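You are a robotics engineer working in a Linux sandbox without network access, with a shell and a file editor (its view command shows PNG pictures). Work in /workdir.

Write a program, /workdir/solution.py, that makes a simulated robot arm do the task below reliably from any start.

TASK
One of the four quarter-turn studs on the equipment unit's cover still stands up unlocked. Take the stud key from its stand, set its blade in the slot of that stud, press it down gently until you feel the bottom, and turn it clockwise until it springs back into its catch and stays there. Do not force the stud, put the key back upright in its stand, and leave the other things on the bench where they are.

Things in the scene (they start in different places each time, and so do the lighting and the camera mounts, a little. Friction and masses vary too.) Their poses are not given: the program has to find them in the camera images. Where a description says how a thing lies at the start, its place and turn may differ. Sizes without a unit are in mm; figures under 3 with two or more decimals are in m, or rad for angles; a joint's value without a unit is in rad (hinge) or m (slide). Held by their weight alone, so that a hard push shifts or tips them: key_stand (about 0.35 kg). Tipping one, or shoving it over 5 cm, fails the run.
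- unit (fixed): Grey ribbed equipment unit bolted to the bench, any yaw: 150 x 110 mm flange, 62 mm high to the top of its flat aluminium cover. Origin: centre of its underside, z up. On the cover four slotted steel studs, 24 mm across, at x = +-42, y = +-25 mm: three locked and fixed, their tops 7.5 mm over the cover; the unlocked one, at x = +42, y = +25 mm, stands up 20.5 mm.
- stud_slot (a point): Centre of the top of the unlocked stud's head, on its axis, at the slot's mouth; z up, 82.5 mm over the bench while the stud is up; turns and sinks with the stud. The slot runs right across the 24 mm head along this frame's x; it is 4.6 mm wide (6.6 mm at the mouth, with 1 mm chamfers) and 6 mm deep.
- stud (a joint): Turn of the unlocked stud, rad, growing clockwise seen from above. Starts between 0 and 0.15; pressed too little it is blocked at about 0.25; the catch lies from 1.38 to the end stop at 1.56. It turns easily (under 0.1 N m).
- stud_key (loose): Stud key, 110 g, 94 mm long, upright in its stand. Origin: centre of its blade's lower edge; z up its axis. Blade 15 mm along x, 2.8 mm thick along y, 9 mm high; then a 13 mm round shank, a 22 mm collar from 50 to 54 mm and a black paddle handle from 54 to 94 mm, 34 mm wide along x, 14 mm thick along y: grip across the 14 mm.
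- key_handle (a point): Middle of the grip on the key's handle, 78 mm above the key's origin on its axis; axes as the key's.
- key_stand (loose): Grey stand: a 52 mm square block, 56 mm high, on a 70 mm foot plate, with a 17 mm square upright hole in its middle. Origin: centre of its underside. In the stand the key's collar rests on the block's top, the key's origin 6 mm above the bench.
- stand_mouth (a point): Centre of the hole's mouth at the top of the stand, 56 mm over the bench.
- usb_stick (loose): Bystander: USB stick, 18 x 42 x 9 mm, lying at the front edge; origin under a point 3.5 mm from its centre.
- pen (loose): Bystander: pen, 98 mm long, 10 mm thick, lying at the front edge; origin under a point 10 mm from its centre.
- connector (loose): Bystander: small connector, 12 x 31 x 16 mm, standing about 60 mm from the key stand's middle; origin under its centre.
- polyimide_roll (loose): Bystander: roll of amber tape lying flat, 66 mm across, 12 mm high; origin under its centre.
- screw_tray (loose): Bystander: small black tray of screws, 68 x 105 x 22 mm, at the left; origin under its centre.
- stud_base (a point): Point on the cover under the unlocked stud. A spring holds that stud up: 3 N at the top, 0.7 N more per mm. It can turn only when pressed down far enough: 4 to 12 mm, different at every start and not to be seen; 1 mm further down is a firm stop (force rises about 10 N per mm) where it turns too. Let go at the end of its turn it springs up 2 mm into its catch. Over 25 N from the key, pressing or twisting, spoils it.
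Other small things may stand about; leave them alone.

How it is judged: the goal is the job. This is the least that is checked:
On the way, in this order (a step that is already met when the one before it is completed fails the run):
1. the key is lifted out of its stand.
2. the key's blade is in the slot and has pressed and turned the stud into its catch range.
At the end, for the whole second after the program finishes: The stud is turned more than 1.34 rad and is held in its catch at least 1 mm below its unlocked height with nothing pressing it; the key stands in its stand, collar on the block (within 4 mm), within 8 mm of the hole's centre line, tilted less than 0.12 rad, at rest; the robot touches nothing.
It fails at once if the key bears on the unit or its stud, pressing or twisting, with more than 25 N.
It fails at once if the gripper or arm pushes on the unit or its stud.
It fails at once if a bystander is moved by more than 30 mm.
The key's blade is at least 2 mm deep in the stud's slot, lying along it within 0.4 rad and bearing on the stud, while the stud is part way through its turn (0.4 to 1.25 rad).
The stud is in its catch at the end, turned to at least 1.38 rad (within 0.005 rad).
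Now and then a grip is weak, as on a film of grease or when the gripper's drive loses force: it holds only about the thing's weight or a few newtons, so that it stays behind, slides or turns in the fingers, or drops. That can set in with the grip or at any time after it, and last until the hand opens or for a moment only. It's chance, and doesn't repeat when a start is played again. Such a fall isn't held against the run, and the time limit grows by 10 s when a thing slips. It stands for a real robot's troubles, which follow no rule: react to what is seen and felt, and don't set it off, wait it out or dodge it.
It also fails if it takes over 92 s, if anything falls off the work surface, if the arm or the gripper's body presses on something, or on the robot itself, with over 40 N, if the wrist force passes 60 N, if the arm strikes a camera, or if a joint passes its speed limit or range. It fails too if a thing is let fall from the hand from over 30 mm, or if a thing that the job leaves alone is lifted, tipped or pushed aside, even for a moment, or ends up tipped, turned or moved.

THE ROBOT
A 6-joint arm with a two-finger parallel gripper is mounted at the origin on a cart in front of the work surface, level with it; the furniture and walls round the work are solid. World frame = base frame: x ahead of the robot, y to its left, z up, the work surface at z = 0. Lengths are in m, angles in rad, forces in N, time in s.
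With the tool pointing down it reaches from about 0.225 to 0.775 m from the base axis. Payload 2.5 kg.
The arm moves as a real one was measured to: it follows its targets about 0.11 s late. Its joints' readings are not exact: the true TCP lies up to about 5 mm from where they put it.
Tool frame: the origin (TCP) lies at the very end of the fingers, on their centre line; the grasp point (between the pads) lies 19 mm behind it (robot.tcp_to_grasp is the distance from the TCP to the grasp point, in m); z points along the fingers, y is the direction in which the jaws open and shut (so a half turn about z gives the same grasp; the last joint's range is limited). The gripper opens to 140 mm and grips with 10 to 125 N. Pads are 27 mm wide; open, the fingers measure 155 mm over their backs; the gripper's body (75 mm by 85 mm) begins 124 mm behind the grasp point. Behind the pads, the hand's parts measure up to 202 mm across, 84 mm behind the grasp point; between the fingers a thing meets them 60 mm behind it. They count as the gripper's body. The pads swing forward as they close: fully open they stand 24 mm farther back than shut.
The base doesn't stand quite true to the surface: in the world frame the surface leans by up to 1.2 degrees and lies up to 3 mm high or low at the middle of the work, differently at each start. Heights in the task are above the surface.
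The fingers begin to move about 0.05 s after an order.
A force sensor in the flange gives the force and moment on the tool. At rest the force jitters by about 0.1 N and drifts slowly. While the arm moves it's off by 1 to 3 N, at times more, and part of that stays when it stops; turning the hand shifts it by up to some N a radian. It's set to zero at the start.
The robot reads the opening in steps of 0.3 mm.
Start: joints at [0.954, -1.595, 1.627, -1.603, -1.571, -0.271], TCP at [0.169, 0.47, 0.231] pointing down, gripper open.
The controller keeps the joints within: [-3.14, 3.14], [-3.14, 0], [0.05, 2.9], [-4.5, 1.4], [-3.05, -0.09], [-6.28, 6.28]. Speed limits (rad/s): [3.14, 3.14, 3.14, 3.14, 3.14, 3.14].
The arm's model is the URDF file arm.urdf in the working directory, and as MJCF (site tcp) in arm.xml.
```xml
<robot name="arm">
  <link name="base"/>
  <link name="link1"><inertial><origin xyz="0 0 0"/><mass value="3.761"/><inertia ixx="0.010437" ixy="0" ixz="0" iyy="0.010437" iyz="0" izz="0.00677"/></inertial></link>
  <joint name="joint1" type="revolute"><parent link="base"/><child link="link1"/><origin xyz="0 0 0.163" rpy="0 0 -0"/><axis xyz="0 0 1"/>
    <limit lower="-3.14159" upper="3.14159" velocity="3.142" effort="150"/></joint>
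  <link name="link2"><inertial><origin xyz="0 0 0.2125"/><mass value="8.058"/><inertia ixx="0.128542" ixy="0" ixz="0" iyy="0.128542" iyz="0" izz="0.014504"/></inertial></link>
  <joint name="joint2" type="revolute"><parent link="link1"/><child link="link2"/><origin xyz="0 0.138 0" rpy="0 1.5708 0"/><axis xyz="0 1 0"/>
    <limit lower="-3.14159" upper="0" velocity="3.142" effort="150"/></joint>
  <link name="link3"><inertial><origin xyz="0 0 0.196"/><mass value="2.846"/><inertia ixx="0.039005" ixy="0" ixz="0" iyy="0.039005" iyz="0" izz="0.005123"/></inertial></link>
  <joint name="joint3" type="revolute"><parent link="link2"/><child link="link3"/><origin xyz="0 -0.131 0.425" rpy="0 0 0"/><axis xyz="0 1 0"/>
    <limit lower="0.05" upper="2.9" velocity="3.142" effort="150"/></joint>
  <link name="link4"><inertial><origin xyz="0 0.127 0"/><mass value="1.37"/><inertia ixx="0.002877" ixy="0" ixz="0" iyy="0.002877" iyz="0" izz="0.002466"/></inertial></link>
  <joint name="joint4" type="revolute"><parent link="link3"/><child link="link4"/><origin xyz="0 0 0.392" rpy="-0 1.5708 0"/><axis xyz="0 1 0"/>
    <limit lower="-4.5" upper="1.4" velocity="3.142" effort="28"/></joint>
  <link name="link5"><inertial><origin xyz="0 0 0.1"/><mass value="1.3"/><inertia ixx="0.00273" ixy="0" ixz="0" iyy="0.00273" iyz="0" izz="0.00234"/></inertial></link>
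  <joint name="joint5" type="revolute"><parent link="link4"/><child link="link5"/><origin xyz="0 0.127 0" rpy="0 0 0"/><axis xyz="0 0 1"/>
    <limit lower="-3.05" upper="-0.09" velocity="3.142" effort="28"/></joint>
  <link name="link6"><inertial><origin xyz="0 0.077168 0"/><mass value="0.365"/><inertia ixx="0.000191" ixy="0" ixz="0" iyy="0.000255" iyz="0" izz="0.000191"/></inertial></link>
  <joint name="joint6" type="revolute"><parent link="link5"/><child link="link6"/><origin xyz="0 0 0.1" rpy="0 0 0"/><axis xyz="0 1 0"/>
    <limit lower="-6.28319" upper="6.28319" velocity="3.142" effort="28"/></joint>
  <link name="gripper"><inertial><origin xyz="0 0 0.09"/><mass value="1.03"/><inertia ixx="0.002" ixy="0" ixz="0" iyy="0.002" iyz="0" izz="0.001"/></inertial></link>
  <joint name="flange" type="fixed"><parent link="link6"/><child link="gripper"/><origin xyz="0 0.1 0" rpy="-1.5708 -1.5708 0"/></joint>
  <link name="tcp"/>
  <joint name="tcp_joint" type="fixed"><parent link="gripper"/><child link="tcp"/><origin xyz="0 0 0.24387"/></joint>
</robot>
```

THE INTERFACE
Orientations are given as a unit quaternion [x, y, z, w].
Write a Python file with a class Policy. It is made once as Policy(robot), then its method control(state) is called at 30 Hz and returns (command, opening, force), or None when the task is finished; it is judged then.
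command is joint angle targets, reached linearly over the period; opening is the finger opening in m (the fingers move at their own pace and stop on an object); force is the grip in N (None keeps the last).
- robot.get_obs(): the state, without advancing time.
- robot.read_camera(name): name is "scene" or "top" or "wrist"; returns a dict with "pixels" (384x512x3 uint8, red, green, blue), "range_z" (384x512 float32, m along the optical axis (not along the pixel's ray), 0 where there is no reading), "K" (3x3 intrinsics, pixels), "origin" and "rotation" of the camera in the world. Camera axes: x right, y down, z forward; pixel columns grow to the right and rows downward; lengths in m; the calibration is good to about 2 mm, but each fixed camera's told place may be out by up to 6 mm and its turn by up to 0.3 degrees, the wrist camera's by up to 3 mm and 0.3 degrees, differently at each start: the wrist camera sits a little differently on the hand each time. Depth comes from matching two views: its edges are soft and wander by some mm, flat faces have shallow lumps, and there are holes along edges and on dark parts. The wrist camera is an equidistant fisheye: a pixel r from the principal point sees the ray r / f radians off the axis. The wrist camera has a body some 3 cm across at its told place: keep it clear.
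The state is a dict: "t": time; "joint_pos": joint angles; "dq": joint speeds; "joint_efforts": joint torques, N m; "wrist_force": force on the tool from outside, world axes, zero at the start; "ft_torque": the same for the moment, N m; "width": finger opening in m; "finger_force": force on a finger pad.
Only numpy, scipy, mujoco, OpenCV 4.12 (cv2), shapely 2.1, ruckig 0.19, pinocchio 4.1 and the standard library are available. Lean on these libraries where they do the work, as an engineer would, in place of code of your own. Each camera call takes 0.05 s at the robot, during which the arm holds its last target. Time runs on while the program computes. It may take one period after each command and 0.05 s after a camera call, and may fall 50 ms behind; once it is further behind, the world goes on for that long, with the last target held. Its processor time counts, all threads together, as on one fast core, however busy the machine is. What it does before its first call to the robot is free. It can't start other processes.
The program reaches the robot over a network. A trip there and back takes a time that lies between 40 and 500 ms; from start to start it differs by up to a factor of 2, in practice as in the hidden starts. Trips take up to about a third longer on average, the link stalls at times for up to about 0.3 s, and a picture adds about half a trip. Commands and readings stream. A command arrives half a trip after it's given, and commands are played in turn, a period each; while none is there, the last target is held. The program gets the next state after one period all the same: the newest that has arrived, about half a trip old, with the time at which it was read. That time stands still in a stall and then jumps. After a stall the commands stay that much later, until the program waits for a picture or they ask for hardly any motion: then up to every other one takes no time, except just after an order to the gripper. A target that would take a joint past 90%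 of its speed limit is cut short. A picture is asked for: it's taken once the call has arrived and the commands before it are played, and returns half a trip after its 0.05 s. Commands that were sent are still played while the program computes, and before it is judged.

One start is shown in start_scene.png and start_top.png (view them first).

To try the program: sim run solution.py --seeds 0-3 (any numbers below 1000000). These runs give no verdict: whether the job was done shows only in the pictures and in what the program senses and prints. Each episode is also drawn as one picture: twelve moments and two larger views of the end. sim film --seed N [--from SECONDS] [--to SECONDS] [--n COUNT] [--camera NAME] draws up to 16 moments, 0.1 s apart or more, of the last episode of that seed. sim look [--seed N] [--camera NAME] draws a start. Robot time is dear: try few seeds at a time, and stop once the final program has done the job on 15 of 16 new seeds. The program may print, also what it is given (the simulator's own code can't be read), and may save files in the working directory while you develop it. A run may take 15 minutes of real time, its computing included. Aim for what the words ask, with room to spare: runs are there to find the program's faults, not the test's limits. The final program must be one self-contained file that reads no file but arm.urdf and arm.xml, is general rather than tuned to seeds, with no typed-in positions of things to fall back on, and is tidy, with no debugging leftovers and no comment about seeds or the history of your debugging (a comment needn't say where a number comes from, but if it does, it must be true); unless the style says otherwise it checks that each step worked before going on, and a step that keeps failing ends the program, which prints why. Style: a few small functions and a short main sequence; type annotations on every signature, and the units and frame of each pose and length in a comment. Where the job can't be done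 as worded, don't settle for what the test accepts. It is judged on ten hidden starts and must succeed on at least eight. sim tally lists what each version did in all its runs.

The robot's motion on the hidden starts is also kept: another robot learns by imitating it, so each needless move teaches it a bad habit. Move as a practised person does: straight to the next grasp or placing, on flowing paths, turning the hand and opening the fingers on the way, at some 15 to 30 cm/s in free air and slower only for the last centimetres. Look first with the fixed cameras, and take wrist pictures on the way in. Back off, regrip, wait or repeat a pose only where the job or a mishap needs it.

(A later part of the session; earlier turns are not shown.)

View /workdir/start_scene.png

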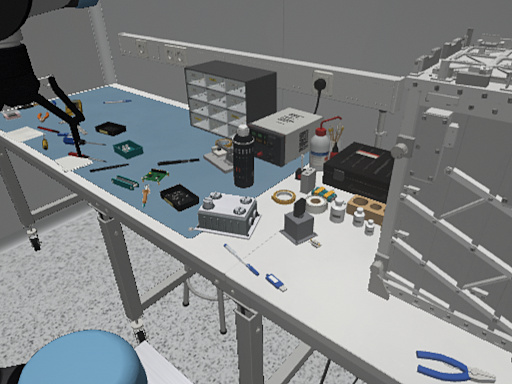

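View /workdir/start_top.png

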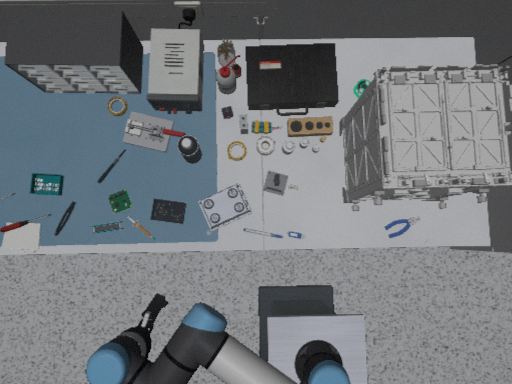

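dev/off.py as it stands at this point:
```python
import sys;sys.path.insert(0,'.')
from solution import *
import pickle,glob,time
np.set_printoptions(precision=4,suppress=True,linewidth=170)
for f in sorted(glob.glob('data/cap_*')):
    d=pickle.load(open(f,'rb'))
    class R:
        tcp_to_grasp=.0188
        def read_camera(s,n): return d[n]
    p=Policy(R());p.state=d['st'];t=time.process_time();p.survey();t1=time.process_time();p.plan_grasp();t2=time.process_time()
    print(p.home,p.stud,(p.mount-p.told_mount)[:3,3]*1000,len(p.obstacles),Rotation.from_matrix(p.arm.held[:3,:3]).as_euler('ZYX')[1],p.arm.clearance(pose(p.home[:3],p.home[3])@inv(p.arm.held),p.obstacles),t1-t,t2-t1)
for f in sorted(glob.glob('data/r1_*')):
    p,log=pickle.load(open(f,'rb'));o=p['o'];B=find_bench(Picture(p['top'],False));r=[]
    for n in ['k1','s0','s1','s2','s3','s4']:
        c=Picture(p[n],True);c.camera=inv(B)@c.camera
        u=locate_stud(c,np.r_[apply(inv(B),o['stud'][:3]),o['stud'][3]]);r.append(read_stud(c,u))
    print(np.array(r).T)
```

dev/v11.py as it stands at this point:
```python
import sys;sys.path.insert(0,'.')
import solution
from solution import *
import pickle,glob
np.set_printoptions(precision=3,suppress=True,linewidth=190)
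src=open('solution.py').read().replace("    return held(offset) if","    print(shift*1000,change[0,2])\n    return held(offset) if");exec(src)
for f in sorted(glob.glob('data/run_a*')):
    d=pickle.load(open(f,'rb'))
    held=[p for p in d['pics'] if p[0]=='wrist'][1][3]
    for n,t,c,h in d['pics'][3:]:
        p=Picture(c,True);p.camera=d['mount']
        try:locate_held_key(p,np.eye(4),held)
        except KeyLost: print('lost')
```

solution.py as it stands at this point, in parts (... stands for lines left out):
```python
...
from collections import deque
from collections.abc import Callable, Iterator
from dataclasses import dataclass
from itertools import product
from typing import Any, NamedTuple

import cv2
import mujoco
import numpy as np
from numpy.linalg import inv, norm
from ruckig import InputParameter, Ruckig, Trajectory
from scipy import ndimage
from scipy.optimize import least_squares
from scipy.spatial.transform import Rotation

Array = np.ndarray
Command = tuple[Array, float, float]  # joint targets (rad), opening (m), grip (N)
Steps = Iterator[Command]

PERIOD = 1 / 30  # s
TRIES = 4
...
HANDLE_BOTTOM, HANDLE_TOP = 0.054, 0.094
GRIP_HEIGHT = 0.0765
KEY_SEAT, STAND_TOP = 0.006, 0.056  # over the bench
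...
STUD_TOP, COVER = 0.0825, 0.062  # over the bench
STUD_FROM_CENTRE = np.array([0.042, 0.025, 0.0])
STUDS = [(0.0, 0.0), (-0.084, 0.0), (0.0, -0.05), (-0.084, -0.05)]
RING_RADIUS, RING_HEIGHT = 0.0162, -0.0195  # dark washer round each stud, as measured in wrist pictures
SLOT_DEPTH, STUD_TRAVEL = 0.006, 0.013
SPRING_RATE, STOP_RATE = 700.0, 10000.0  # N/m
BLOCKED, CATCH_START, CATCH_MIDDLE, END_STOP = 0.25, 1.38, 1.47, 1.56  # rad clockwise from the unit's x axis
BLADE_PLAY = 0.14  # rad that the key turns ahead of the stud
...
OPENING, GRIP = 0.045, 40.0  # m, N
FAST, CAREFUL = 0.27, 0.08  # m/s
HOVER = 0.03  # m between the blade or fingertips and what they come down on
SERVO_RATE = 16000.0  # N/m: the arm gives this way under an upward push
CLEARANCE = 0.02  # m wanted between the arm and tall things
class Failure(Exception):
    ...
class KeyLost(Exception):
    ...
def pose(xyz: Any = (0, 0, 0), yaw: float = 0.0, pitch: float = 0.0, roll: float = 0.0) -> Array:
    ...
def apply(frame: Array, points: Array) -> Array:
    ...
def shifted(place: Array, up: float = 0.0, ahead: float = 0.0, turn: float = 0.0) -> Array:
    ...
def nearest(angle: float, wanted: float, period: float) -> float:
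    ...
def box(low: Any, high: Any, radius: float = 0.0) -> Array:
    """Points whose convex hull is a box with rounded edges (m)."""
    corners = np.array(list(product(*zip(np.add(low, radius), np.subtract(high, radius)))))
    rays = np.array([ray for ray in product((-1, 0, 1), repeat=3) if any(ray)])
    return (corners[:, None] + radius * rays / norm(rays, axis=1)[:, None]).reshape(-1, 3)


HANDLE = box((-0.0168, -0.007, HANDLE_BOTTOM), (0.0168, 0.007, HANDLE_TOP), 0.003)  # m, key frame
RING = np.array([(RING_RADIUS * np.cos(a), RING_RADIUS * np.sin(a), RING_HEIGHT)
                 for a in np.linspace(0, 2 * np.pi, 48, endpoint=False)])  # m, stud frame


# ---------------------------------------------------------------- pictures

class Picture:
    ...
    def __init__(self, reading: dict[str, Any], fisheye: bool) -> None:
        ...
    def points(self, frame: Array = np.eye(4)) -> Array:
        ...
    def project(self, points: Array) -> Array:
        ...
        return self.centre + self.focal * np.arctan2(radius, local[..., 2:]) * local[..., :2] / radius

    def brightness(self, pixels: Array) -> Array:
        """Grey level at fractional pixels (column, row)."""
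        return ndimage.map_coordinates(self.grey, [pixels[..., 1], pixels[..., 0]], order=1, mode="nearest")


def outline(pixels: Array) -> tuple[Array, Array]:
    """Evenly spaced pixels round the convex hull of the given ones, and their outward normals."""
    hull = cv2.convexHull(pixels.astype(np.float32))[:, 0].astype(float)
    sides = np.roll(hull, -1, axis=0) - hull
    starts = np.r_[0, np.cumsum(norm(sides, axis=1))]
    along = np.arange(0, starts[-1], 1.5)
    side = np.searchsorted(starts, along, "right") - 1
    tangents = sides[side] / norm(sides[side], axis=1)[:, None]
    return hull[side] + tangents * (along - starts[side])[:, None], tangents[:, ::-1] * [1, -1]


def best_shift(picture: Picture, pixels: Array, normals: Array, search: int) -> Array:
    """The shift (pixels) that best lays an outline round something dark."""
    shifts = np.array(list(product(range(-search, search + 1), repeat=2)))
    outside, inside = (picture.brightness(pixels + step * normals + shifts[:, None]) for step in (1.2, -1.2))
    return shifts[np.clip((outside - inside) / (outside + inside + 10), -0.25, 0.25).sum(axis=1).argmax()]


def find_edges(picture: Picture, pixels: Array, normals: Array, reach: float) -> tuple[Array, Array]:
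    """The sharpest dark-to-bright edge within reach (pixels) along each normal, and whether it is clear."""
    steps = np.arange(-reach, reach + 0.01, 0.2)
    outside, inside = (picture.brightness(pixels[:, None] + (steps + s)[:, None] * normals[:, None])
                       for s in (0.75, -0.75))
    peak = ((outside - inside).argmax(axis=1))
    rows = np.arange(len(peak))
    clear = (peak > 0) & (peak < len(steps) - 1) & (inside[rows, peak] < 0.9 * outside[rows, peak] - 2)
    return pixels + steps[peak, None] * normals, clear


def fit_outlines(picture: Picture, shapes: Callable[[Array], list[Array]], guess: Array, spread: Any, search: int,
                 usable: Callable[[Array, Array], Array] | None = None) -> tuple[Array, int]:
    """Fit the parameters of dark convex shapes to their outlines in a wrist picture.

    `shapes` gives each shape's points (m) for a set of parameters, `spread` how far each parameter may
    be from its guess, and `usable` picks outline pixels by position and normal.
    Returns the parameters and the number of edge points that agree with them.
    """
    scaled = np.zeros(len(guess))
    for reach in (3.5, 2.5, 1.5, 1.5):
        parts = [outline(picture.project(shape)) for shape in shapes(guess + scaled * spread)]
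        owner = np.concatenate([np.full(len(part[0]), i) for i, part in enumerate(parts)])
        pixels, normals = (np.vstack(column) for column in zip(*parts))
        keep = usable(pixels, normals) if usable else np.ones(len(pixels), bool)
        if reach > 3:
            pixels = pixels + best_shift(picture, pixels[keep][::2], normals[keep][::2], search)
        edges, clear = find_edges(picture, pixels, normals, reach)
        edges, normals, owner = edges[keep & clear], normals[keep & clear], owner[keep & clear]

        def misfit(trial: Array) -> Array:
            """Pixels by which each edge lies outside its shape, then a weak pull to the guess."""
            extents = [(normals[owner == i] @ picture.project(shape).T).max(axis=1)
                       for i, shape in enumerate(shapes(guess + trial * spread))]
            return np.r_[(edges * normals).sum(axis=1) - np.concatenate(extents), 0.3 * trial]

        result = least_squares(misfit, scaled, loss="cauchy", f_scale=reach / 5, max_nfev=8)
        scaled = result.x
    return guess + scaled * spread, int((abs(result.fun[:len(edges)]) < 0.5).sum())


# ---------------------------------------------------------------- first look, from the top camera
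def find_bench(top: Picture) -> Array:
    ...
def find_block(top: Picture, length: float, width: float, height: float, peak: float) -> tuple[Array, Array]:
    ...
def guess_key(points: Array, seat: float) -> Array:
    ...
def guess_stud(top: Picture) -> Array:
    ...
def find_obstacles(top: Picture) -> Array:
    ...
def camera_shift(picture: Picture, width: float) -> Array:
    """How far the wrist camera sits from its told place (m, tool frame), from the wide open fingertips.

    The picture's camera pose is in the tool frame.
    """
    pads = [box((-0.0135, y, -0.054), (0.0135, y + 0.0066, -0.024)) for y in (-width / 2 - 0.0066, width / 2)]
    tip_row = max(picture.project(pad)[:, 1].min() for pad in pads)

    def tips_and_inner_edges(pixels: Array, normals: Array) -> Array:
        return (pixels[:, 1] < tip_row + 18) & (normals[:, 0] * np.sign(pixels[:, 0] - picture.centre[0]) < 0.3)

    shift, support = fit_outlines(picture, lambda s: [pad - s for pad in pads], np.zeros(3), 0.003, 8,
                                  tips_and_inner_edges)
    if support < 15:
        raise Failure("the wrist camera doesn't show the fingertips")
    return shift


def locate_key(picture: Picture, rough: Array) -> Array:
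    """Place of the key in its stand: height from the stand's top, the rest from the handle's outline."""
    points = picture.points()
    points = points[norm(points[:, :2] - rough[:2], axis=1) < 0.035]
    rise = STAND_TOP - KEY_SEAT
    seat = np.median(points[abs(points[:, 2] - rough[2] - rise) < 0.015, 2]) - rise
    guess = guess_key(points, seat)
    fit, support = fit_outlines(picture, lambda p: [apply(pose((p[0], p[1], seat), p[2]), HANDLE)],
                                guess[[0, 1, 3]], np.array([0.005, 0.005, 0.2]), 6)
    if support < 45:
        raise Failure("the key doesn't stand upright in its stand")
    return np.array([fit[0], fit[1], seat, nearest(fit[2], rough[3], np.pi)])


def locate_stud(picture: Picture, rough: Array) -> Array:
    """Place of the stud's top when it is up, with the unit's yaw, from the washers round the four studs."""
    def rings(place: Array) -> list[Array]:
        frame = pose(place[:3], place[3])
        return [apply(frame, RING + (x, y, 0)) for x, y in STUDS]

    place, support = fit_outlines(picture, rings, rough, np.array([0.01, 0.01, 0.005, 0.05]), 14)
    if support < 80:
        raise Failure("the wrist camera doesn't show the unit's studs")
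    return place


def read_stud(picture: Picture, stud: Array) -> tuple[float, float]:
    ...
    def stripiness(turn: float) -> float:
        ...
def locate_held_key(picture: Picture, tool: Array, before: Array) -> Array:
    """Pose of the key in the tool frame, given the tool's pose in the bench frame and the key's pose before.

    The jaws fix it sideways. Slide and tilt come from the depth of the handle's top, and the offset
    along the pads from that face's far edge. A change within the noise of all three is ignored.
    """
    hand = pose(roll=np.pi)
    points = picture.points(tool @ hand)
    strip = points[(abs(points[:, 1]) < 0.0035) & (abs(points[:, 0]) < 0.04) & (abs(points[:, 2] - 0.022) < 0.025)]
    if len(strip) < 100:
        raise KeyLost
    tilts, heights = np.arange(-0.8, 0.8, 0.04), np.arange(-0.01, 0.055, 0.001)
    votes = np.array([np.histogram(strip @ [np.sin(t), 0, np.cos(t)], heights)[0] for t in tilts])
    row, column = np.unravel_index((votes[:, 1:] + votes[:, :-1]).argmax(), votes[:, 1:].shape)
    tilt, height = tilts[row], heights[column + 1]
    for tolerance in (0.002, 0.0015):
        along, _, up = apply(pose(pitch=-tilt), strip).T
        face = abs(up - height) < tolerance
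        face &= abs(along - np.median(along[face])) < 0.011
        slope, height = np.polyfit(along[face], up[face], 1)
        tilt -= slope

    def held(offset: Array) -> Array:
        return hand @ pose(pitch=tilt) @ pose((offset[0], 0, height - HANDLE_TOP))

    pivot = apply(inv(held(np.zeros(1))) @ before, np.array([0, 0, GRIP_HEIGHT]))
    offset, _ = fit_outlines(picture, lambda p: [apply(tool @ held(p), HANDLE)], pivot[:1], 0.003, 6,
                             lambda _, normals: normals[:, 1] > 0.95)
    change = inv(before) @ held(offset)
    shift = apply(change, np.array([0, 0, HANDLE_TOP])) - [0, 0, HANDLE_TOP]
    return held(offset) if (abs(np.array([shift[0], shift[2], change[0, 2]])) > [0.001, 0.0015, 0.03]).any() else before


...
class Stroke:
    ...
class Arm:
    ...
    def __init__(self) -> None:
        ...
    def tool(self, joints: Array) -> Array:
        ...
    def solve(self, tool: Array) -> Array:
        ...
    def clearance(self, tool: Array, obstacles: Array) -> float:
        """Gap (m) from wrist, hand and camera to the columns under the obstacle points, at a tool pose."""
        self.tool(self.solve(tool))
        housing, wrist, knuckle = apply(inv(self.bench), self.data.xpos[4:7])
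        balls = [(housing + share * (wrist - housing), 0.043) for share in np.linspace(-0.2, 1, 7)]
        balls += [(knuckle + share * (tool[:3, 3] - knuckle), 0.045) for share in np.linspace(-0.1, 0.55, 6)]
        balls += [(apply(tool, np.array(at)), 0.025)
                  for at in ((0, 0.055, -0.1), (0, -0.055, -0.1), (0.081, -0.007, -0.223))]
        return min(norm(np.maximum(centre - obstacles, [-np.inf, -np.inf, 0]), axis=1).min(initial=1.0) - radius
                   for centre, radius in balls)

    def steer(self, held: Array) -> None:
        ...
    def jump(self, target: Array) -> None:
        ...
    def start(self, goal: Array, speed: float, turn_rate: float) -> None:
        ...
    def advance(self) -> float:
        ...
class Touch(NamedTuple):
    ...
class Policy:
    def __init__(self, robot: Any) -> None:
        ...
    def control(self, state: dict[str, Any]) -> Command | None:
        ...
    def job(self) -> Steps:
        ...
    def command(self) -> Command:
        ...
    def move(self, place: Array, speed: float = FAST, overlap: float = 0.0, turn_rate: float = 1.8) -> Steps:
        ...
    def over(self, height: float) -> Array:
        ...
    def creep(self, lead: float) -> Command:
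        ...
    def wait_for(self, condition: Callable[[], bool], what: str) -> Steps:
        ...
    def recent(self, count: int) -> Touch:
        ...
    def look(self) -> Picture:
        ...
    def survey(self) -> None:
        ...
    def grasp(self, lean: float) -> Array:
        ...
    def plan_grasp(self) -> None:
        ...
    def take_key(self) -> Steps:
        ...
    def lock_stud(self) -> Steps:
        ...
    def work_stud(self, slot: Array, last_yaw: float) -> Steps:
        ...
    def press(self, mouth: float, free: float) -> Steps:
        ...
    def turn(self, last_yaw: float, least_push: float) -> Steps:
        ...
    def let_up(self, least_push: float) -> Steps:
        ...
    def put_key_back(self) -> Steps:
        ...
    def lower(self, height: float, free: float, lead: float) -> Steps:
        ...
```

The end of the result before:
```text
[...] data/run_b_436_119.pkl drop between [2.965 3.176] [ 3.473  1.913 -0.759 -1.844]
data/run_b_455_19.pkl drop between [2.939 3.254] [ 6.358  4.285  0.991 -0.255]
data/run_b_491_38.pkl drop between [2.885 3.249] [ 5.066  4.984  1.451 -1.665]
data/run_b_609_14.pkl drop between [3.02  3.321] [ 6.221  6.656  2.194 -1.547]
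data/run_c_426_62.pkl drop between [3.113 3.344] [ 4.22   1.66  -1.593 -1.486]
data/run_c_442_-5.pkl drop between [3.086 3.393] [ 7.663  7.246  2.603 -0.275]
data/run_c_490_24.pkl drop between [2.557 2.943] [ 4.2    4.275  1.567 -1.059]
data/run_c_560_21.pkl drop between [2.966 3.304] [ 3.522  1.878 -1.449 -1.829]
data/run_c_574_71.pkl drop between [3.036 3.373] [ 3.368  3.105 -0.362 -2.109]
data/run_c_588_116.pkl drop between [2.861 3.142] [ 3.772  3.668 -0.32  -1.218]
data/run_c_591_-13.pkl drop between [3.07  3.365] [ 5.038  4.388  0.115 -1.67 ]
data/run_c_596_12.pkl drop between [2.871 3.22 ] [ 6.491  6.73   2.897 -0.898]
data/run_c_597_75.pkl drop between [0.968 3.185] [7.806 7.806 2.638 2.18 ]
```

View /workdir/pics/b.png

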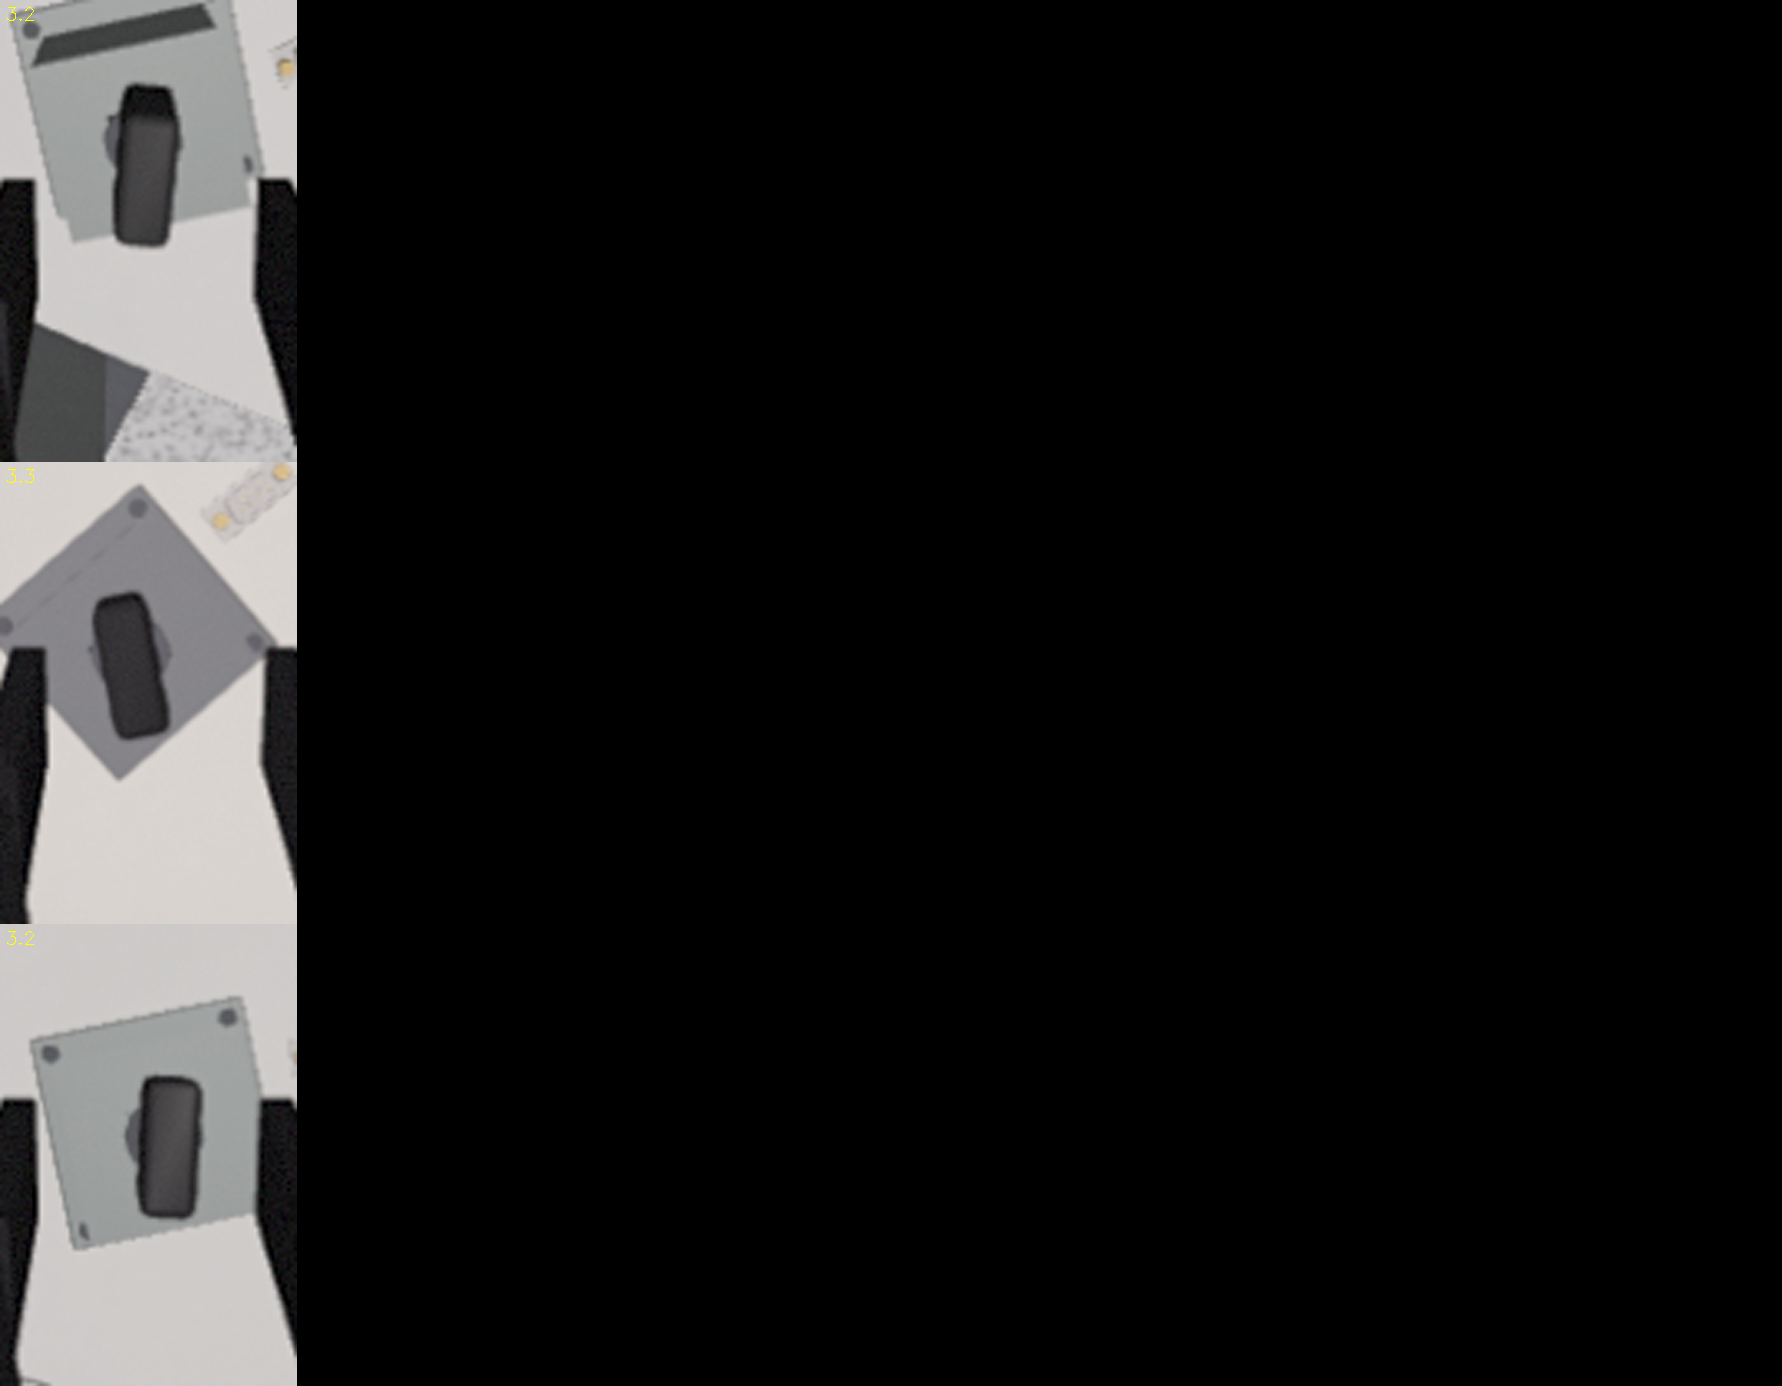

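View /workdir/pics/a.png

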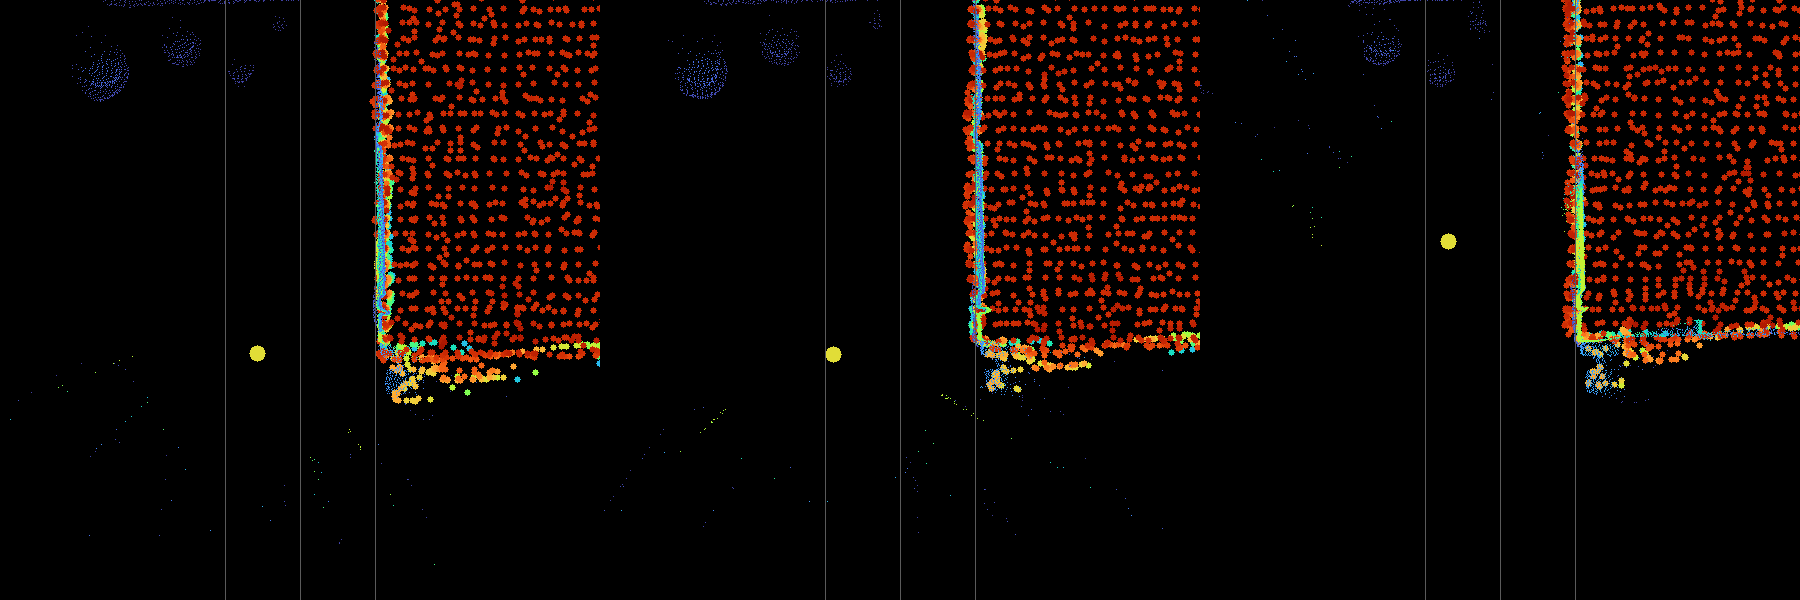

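```bash
cd /workdir; cat > dev/v13.py <<'E'
import sys;sys.path.insert(0,'.');sys.path.insert(0,'dev')
import solution as S
from solution import *
import pickle,glob
np.set_printoptions(precision=4,suppress=True,linewidth=190)
ims=[];F=S.fit_outlines
def fo(pic,shapes,guess,*a,**k):
    r=F(pic,shapes,guess,*a,**k);print('   guess err',(guess-r[0])*1000,r[1])
    uv=pic.project(shapes(r[0])[0]);ce=uv.mean(0);s=4.5;A=np.array([[s,0,100-s*ce[0]],[0,s,150-s*ce[1]]])
    im=cv2.warpAffine((255*(pic.pixels[...,::-1]/255.)**.6).astype('u1'),A,(200,300),flags=cv2.INTER_CUBIC)
    for g,c in((guess,(0,0,255)),(r[0],(0,255,255))): cv2.polylines(im,[cv2.convexHull(((pic.project(shapes(g)[0])*s+A[:,2])*16).astype('i4'))],True,c,1,cv2.LINE_AA,4)
    ims.append(im);return r
S.fit_outlines=fo
for f in sorted(glob.glob('data/run_[abc]_*')):
    d=pickle.load(open(f,'rb'));B=d['bench']
    top=Picture(d['pics'][0][2],False);top.camera=inv(B)@top.camera;home=guess_key(find_block(top, 0.052, 0.048, STAND_TOP, 0.098)[0], KEY_SEAT)
    w=Picture(d['pics'][2][2],True);tool=inv(B)@w.camera@inv(d['told']);w.camera=tool@d['mount']
    print(f,end='')
    try: locate_key(w,home)
    except Failure as e: print(e)
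ims+=[ims[0]*0]*(-len(ims)%9)
cv2.imwrite('pics/a.png',np.vstack([np.hstack(ims[i:i+9]) for i in range(0,len(ims),9)]))
E
python dev/v13.py
```

View /workdir/pics/a.png

```text
data/run_a_414_127.pkl   guess err [  2.542    0.2913 -55.5235] 80
data/run_a_436_119.pkl   guess err [  2.1229  -1.1348 103.0249] 67
data/run_a_530_106.pkl   guess err [  1.4455   1.6964 -31.5479] 83
data/run_a_532_143.pkl   guess err [ 2.2195  1.0844 53.2628] 75
data/run_b_436_119.pkl   guess err [ 2.9666 -0.8984 39.9591] 66
data/run_b_455_19.pkl   guess err [ 0.0268  1.1923 -1.472 ] 68
data/run_b_491_38.pkl   guess err [  1.0531  -1.1644 -73.824 ] 74
data/run_b_609_14.pkl   guess err [  0.0743  -0.4812 115.6588] 61
data/run_c_426_62.pkl   guess err [ 1.1039  0.5214 12.6087] 73
data/run_c_442_-5.pkl   guess err [  1.7691  -1.7943 -64.1687] 79
data/run_c_453_29.pkl   guess err [ 3.3597 -0.9927 18.4933] 33
the key doesn't stand upright in its stand
data/run_c_490_24.pkl   guess err [ 2.1951  0.219  45.2642] 62
data/run_c_513_-5.pkl   guess err [-0.4878 -0.7925 63.9411] 38
the key doesn't stand upright in its stand
data/run_c_514_-21.pkl   guess err [  0.7282   0.1957 -44.9413] 27
the key doesn't stand upright in its stand
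data/run_c_560_21.pkl   guess err [  1.6444  -0.4804 -51.2379] 75
data/run_c_574_71.pkl   guess err [ 1.39   -0.8363 78.9933] 84
data/run_c_588_116.pkl   guess err [ 1.9182 -0.2881  3.6084] 73
data/run_c_591_-13.pkl   guess err [ -0.7449   0.8102 160.4954] 56
data/run_c_596_12.pkl   guess err [ 1.0757 -1.0381 33.6996] 67
data/run_c_597_75.pkl   guess err [ 1.5599 -1.4639 39.954 ] 80
```

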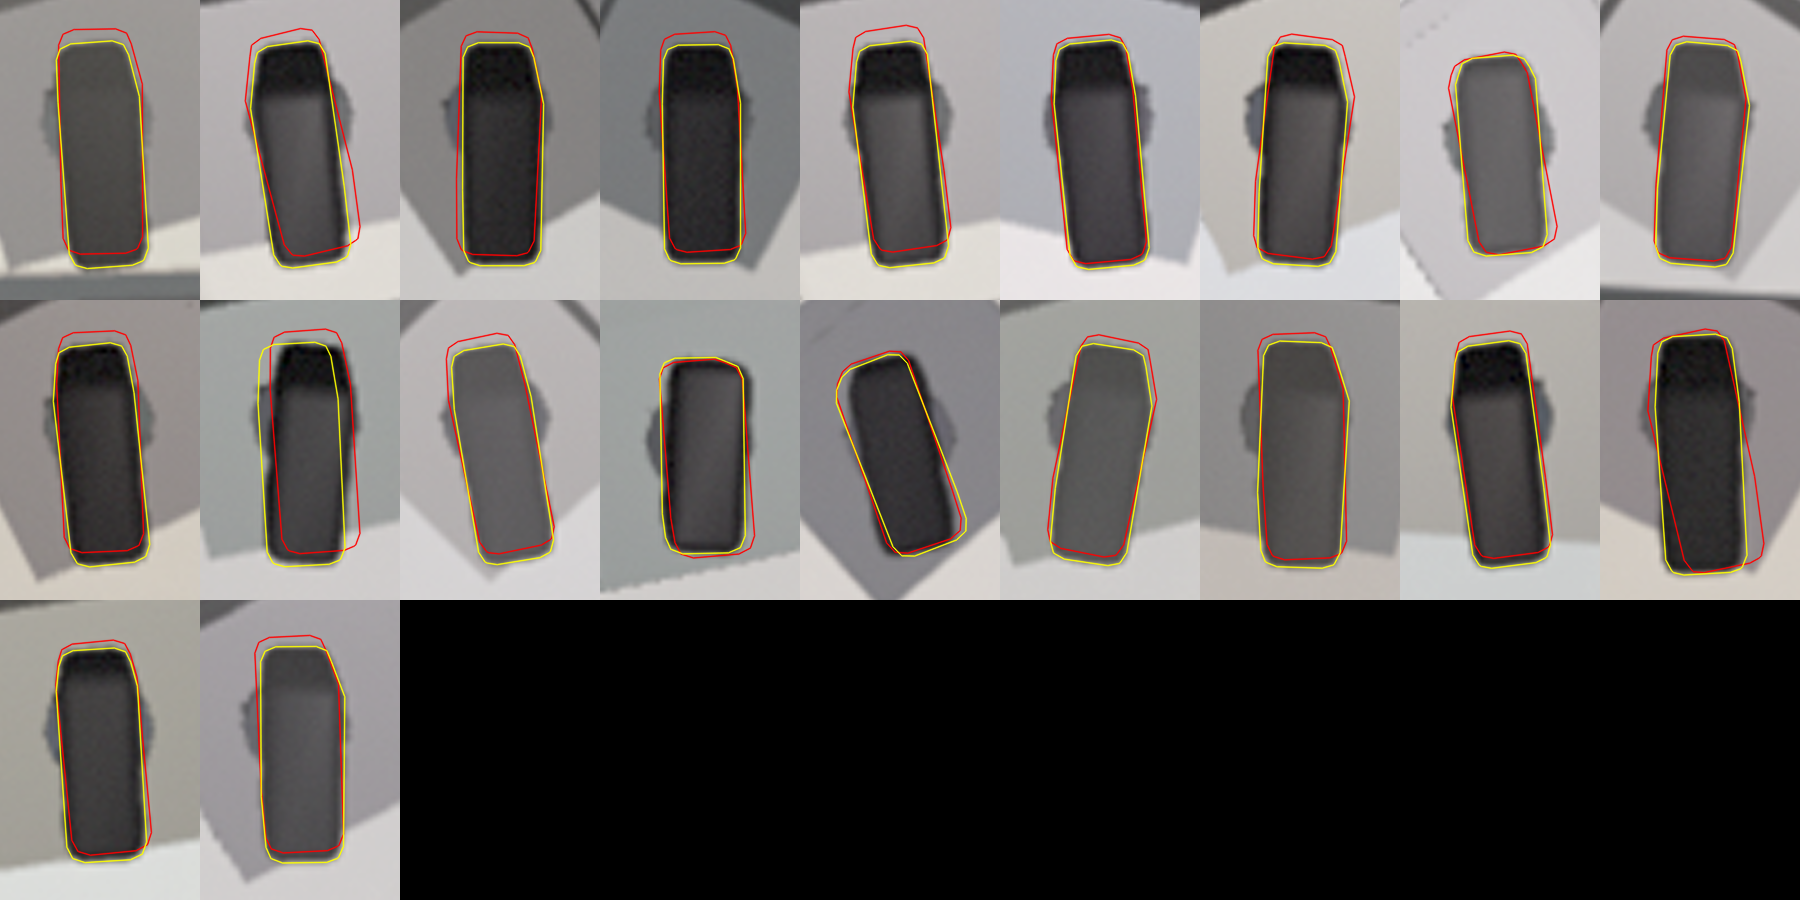

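```bash
cd /workdir; python - <<'E'
exec(open('dev/ed.py').read())
rep("for reach in (3.5, 2.5, 1.5, 1.5):",'for reach, loss in ((3.5, "soft_l1"), (3.0, "soft_l1"), (2.0, "cauchy"), (1.5, "cauchy")):')
rep('loss="cauchy", f_scale=reach / 5, max_nfev=8)','loss=loss, f_scale=reach / 5, max_nfev=12, ftol=1e-3)')
rep('''    fit, support = fit_outlines(picture, lambda p: [apply(pose((p[0], p[1], seat), p[2]), HANDLE)],
                                guess[[0, 1, 3]], np.array([0.005, 0.005, 0.2]), 6)
    if support < 45:''','''    fits = [fit_outlines(picture, lambda p: [apply(pose((p[0], p[1], seat), p[2]), HANDLE)],
                         guess[[0, 1, 3]] + [0, 0, turn], np.array([0.005, 0.005, 0.2]), 5)
            for turn in (-0.17, 0.0, 0.17)]
    fit, support = max(fits, key=lambda entry: entry[1])
    if support < 40:''')
rep("peak = ((outside - inside).argmax(axis=1))","peak = (outside - inside).argmax(axis=1)")
rep('''(0, 0.055, -0.1), (0, -0.055, -0.1), (0.081, -0.007, -0.223))]''','''(0, 0.036, -0.1), (0, -0.036, -0.1), (0, 0.036, -0.14), (0, -0.036, -0.14), (0.081, -0.007, -0.223))]''')
save()
E
time python dev/v13.py | paste - - - | cut -c1-190
```

```text
data/run_a_414_127.pkl   guess err [   2.5143   -0.7897 -111.9577] 38	   guess err [  2.518    0.2958 -61.801 ] 80	   guess err [ 2.4943  0.2655 87.0475] 71
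data/run_a_436_119.pkl   guess err [  2.1345  -0.9994 -45.0701] 67	   guess err [  2.1389  -1.065  112.3265] 67	   guess err [  2.2239  -0.4305 213.4638] 40
data/run_a_530_106.pkl   guess err [  1.9417   0.9028 -81.407 ] 37	   guess err [  1.4081   1.7049 -37.5177] 82	   guess err [  1.4404   1.6721 118.2401] 72
data/run_a_532_143.pkl   guess err [  2.2376   1.0906 -91.1353] 72	   guess err [ 2.2735  1.135  52.7782] 74	   guess err [ 0.879   3.1915 14.0838] 30
data/run_b_436_119.pkl   guess err [   2.9363   -0.908  -113.4348] 64	   guess err [ 2.9559 -0.9147 47.0401] 67	   guess err [ 3.1426  0.6216 37.8251] 33
data/run_b_455_19.pkl   guess err [  -0.026     1.1936 -165.1345] 66	   guess err [-0.0033  1.1781  5.1644] 67	   guess err [  0.0306   1.195  162.6762] 68
data/run_b_491_38.pkl   guess err [  -0.0787   -2.193  -109.8359] 33	   guess err [  1.0389  -1.1535 -83.2688] 75	   guess err [ 1.0309 -1.1634 84.6669] 73
data/run_b_609_14.pkl   guess err [  0.0553  -0.487  -44.1454] 62	   guess err [  0.0347  -0.4879 112.2979] 63	   guess err [  1.3751   1.1727 105.0912] 32
data/run_c_426_62.pkl   guess err [   1.1031    0.51   -169.737 ] 76	   guess err [ 1.0922  0.5079 -0.6821] 76	   guess err [ 1.0991 -0.4498 77.5715] 39
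data/run_c_442_-5.pkl   guess err [   1.4751   -2.1011 -188.131 ] 44	   guess err [  1.7715  -1.7709 -64.7277] 78	   guess err [ 1.8492 -1.7362 84.0976] 64
data/run_c_453_29.pkl   guess err [2.6695 0.2873 1.2986] 79	   guess err [  3.369   -0.9777 -60.3725] 31	   guess err [  2.2656   1.1027 248.7348] 40
data/run_c_490_24.pkl   guess err [  2.1495   0.5092 -89.8386] 43	   guess err [ 2.195   0.2219 54.9557] 63	   guess err [  2.2038   0.2037 202.9173] 62
data/run_c_513_-5.pkl   guess err [ -0.4652  -0.0155 -26.4662] 75	   guess err [-0.4982 -0.3217 78.8761] 43	   guess err [-0.1753 -2.4871 30.842 ] 27
data/run_c_514_-21.pkl   guess err [  0.702    0.2636 -48.1165] 73	   guess err [ 0.6842  0.2249 80.1816] 37	   guess err [ 1.1705  2.7373 67.1711] 24
data/run_c_560_21.pkl   guess err [  0.7088  -2.4745 -34.3052] 26	   guess err [  1.6357  -0.4872 -52.2218] 74	   guess err [  1.6837  -0.453  138.0746] 73
data/run_c_574_71.pkl   guess err [  1.3754  -0.82   -87.3934] 83	   guess err [ 1.3616 -0.8208 67.2222] 82	   guess err [ 0.675  -2.1094 44.2177] 28
data/run_c_588_116.pkl   guess err [   1.9293   -0.2638 -139.3658] 59	   guess err [ 1.9125 -0.2844  5.0842] 72	   guess err [  1.9424  -0.3111 165.885 ] 74
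data/run_c_591_-13.pkl   guess err [-0.7432  0.9568  4.9047] 72	   guess err [ -0.7268   0.6713 148.436 ] 52	   guess err [ -0.461   -0.9964 186.4714] 39
data/run_c_596_12.pkl   guess err [   1.0614   -1.0298 -130.8109] 69	   guess err [ 1.0424 -1.0233 40.1073] 69	   guess err [  1.0162  -1.0794 210.1899] 65
data/run_c_597_75.pkl   guess err [  1.5866  -1.4782 -98.5078] 69	   guess err [ 1.574  -1.4516 40.7083] 79	   guess err [ 0.0856 -2.4156 76.9196] 32

real	0m4.434s
user	0m10.095s
sys	0m0.233s
```

```bash
cd /workdir; python - <<'E'
exec(open('dev/ed.py').read())
between("def outline(","def best_shift",'''def outline(pixels: Array) -> tuple[Array, Array]:
    """Evenly spaced samples round the convex hull of pixels, as weights on those pixels, and outward normals."""
    corners = cv2.convexHull(pixels.astype(np.float32), returnPoints=False)[:, 0]
    following = np.roll(corners, -1)
    sides = pixels[following] - pixels[corners]
    lengths = norm(sides, axis=1)
    side, share = np.divmod(np.interp(np.arange(0, lengths.sum(), 1.5), np.r_[0, lengths.cumsum()],
                                      np.arange(len(corners) + 1)), 1)
    side, share, unit = side.astype(int), share[:, None], np.eye(len(pixels))
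    return (1 - share) * unit[corners[side]] + share * unit[following[side]], (sides[:, ::-1] * [1, -1] / lengths[:, None])[side]


''')
between("    scaled = np.zeros(len(guess))","        result = least",'''    scaled = np.zeros(len(guess))
    for reach, loss in ((3.5, "soft_l1"), (3.0, "soft_l1"), (2.0, "cauchy"), (1.5, "cauchy")):
        corners = picture.project(shapes(guess + scaled * spread))
        weights, normals = zip(*map(outline, corners))
        weights, normals = block_diag(*weights), np.vstack(normals)
        pixels = weights @ np.vstack(corners)
        keep = usable(pixels, normals) if usable else np.ones(len(pixels), bool)
        if reach > 3:
            pixels += best_shift(picture, pixels[keep][::2], normals[keep][::2], search)
        edges, clear = find_edges(picture, pixels, normals, reach)
        edges, normals, weights = edges[keep & clear], normals[keep & clear], weights[keep & clear]

        def misfit(trial: Array) -> Array:
            """Pixels by which each edge lies outside its shape, then a weak pull to the guess."""
            gaps = edges - weights @ np.vstack(picture.project(shapes(guess + trial * spread)))
            return np.r_[(gaps * normals).sum(axis=1), 0.3 * trial]

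''')
rep("Callable[[Array], list[Array]]","Callable[[Array], Array]")
rep("`shapes` gives each shape's points (m) for a set of parameters,","`shapes` gives points (m, shape x point x 3) for a set of parameters,")
rep("from scipy.optimize","from scipy.linalg import block_diag\nfrom scipy.optimize")
rep("pads = [box((-0.0135, y, -0.054), (0.0135, y + 0.0066, -0.024)) for y in (-width / 2 - 0.0066, width / 2)]\n    tip_row = max(picture.project(pad)[:, 1].min() for pad in pads)",
"pads = np.array([box((-0.0135, y, -0.054), (0.0135, y + 0.0066, -0.024)) for y in (-width / 2 - 0.0066, width / 2)])\n    tip_row = picture.project(pads)[..., 1].min()")
rep("lambda s: [pad - s for pad in pads]","lambda s: pads - s")
rep("lambda p: [apply(pose((p[0], p[1], seat), p[2]), HANDLE)]","lambda p: apply(pose((p[0], p[1], seat), p[2]), HANDLE)")
rep("lambda p: [apply(tool @ held(p), HANDLE)]","lambda p: apply(tool @ held(p), HANDLE)")
rep("HANDLE_TOP), 0.003)  # m","HANDLE_TOP), 0.003)[None]  # m")
between("RING = np","\n\n# ---",'''RINGS = np.array([[(x + RING_RADIUS * np.cos(a), y + RING_RADIUS * np.sin(a), RING_HEIGHT)
                   for a in np.linspace(0, 2 * np.pi, 48, endpoint=False)] for x, y in STUDS])  # m, stud frame
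''')
between("    def rings(place","    if support < 80",'''    place, support = fit_outlines(picture, lambda p: apply(pose(p[:3], p[3]), RINGS), rough,
                                  np.array([0.01, 0.01, 0.005, 0.05]), 14)
''')
rep("    return (corners[:, None] + radius * rays / norm(rays, axis=1)[:, None]).reshape(-1, 3)","    return np.unique((corners[:, None] + radius * rays / norm(rays, axis=1)[:, None]).reshape(-1, 3), axis=0)")
save()
E
time python dev/v13.py | paste - - - | cut -c1-190; python dev/off.py; python dev/v11.py
```

```text
data/run_a_414_127.pkl   guess err [   2.5456    0.2873 -228.6116] 72	   guess err [  2.5357   0.2957 -59.8779] 70	   guess err [  2.5274   0.2844 111.2838] 73
data/run_a_436_119.pkl   guess err [  2.1381  -1.1019 -51.202 ] 67	   guess err [  2.1381  -1.0969 118.2697] 66	   guess err [  2.227    0.9325 104.2461] 27
data/run_a_530_106.pkl   guess err [   1.3821    1.7275 -204.0315] 84	   guess err [  1.3818   1.7231 -33.7754] 84	   guess err [  1.3723   1.7182 135.0476] 83
data/run_a_532_143.pkl   guess err [   2.2379    1.1018 -101.9379] 73	   guess err [ 2.2699  1.1163 63.843 ] 70	   guess err [  2.2702   1.1649 223.7647] 63
data/run_b_436_119.pkl   guess err [   2.9871   -0.9607 -138.3524] 66	   guess err [ 2.9936 -0.9599 31.5275] 67	   guess err [  2.994   -0.9463 201.9024] 65
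data/run_b_455_19.pkl   guess err [   0.0114    1.1756 -176.1603] 68	   guess err [ 0.0102  1.1673 -1.6986] 66	   guess err [ -0.0138   1.1734 164.3428] 68
data/run_b_491_38.pkl   guess err [   1.0726   -1.1556 -245.8395] 74	   guess err [  1.0795  -1.161  -76.7068] 73	   guess err [ 1.086  -1.1604 93.2589] 74
data/run_b_609_14.pkl   guess err [  0.0583  -0.4743 -53.9992] 58	   guess err [  0.0416  -0.504  112.603 ] 60	   guess err [  0.8969   0.4385 183.3669] 31
data/run_c_426_62.pkl   guess err [   1.0843    0.5269 -167.056 ] 74	   guess err [1.0794 0.5236 2.7297] 74	   guess err [  1.079    0.5263 172.6948] 74
data/run_c_442_-5.pkl   guess err [   1.7664   -1.7905 -232.4861] 77	   guess err [  1.7688  -1.7954 -63.2863] 77	   guess err [  1.7696  -1.7918 107.3289] 77
data/run_c_453_29.pkl   guess err [ 2.6591  0.3017 -8.963 ] 78	   guess err [  2.6601   0.2955 162.1393] 80	   guess err [  2.6373   0.2928 332.4512] 77
data/run_c_490_24.pkl   guess err [   2.1873    0.2058 -131.7878] 59	   guess err [ 2.1924  0.2069 39.8288] 57	   guess err [  2.2113   0.2121 208.7871] 60
data/run_c_513_-5.pkl   guess err [ -0.4583  -0.015  -34.0536] 74	   guess err [ -0.4581  -0.0185 133.4167] 73	   guess err [ -0.3709  -1.9564 147.5716] 27
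data/run_c_514_-21.pkl   guess err [  0.6881   0.2625 -40.7846] 71	   guess err [  0.6982   0.2656 129.0776] 69	   guess err [  0.7026   0.2653 299.334 ] 71
data/run_c_560_21.pkl   guess err [   1.6752   -0.4486 -221.9867] 70	   guess err [  1.6817  -0.4464 -52.9714] 71	   guess err [  1.699   -0.4437 117.2338] 71
data/run_c_574_71.pkl   guess err [  1.4     -0.8019 -95.1353] 81	   guess err [ 1.3956 -0.7886 75.8344] 81	   guess err [  0.7483  -2.0332 115.6683] 35
data/run_c_588_116.pkl   guess err [   1.9378   -0.3487 -165.1805] 69	   guess err [ 1.9338 -0.3453  4.2853] 69	   guess err [  1.9354  -0.3504 174.2405] 71
data/run_c_591_-13.pkl   guess err [-0.7681  1.001  20.3465] 81	   guess err [ -0.7739   1.0027 189.7376] 82	   guess err [ -0.3998  -1.0863 178.6173] 36
data/run_c_596_12.pkl   guess err [   1.0589   -1.0371 -124.6602] 67	   guess err [ 1.0493 -1.0448 45.0905] 67	   guess err [  1.052   -1.0521 215.1876] 67
data/run_c_597_75.pkl   guess err [   1.5753   -1.475  -115.6881] 78	   guess err [ 1.5673 -1.4687 54.0196] 78	   guess err [  1.5177  -1.442  222.8164] 57
[ 0.4364  0.119   0.006  -0.3521] [0.5285 0.3314 0.0825 0.508 ] [-0.8258  0.5124  0.9938] 3125 0.0 0.15459928647599303 0.48381509 0.015831603999999944
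[0.5303 0.1064 0.006  0.4938] [0.5151 0.3544 0.0825 1.545 ] [ 1.6205 -0.2321 -0.6385] 3340 0.0 0.0773471857757228 0.6966933990000002 0.02952628699999993
[0.5322 0.143  0.006  0.5258] [0.5096 0.2752 0.0825 3.6062] [ 1.1333 -0.1735  0.6831] 3250 0.0 0.08495265682307739 0.7086153159999999 0.03009756099999983
[ 0.4146  0.1273  0.006  -0.0118] [0.4703 0.2925 0.0825 2.8329] [0.623  2.5218 0.2038] 3225 0.0 0.16006575773670711 0.7050735850000001 0.01634809100000023
[ 0.4915  0.038   0.006  -0.6921] [0.4901 0.2461 0.0825 3.5327] [-3.1343 -0.3767 -1.4114] 3447 0.0 0.0655830037985512 0.6367977549999995 0.027613038000000145
[ 0.6098  0.0146  0.006  -0.8649] [0.5189 0.2736 0.0825 3.6226] [-0.9654  0.4002 -2.5547] 3314 -0.19999999999999996 0.024976372666339328 0.6620926090000001 0.142968486
[[0.     0.12   0.1    0.1    0.08   0.1   ]
 [0.0003 0.0005 0.0004 0.0003 0.0003 0.0005]]
[[ 0.      0.14    0.12    0.12    0.12    0.1   ]
 [ 0.0001  0.0002  0.0001 -0.0002 -0.0002 -0.0001]]
[[0.     0.04   0.04   0.     0.02   0.02  ]
 [0.0007 0.0008 0.0005 0.0007 0.0007 0.0003]]
[[0.     0.12   0.12   0.1    0.06   0.1   ]
 [0.0006 0.0006 0.0007 0.0007 0.0007 0.0007]]
[-0.327  0.    -0.092] 0.0033611971867843417
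[-0.44   0.    -0.149] -4.3240639292473945e-05
[-0.247  0.    -0.316] -0.010256920663456709
[-0.32   0.    -0.315] -0.014548006445415776
[-0.452  0.    -0.341] -0.012819062569576243
[-0.269  0.    -0.298] -0.005893616341945181
[-0.231  0.    -0.255] -0.010692999047009332
[-0.309  0.    -0.294] -0.01477818746693627
[-0.36   0.    -0.624] -0.00015323723479434732
[-0.379  0.    -0.57 ] 0.0030507660932963298
lost
[-0.139  0.    -0.149] 0.008970786389069377
[-0.177  0.    -0.218] 0.007670447348926174

real	0m4.770s
user	0m10.703s
sys	0m0.257s
```

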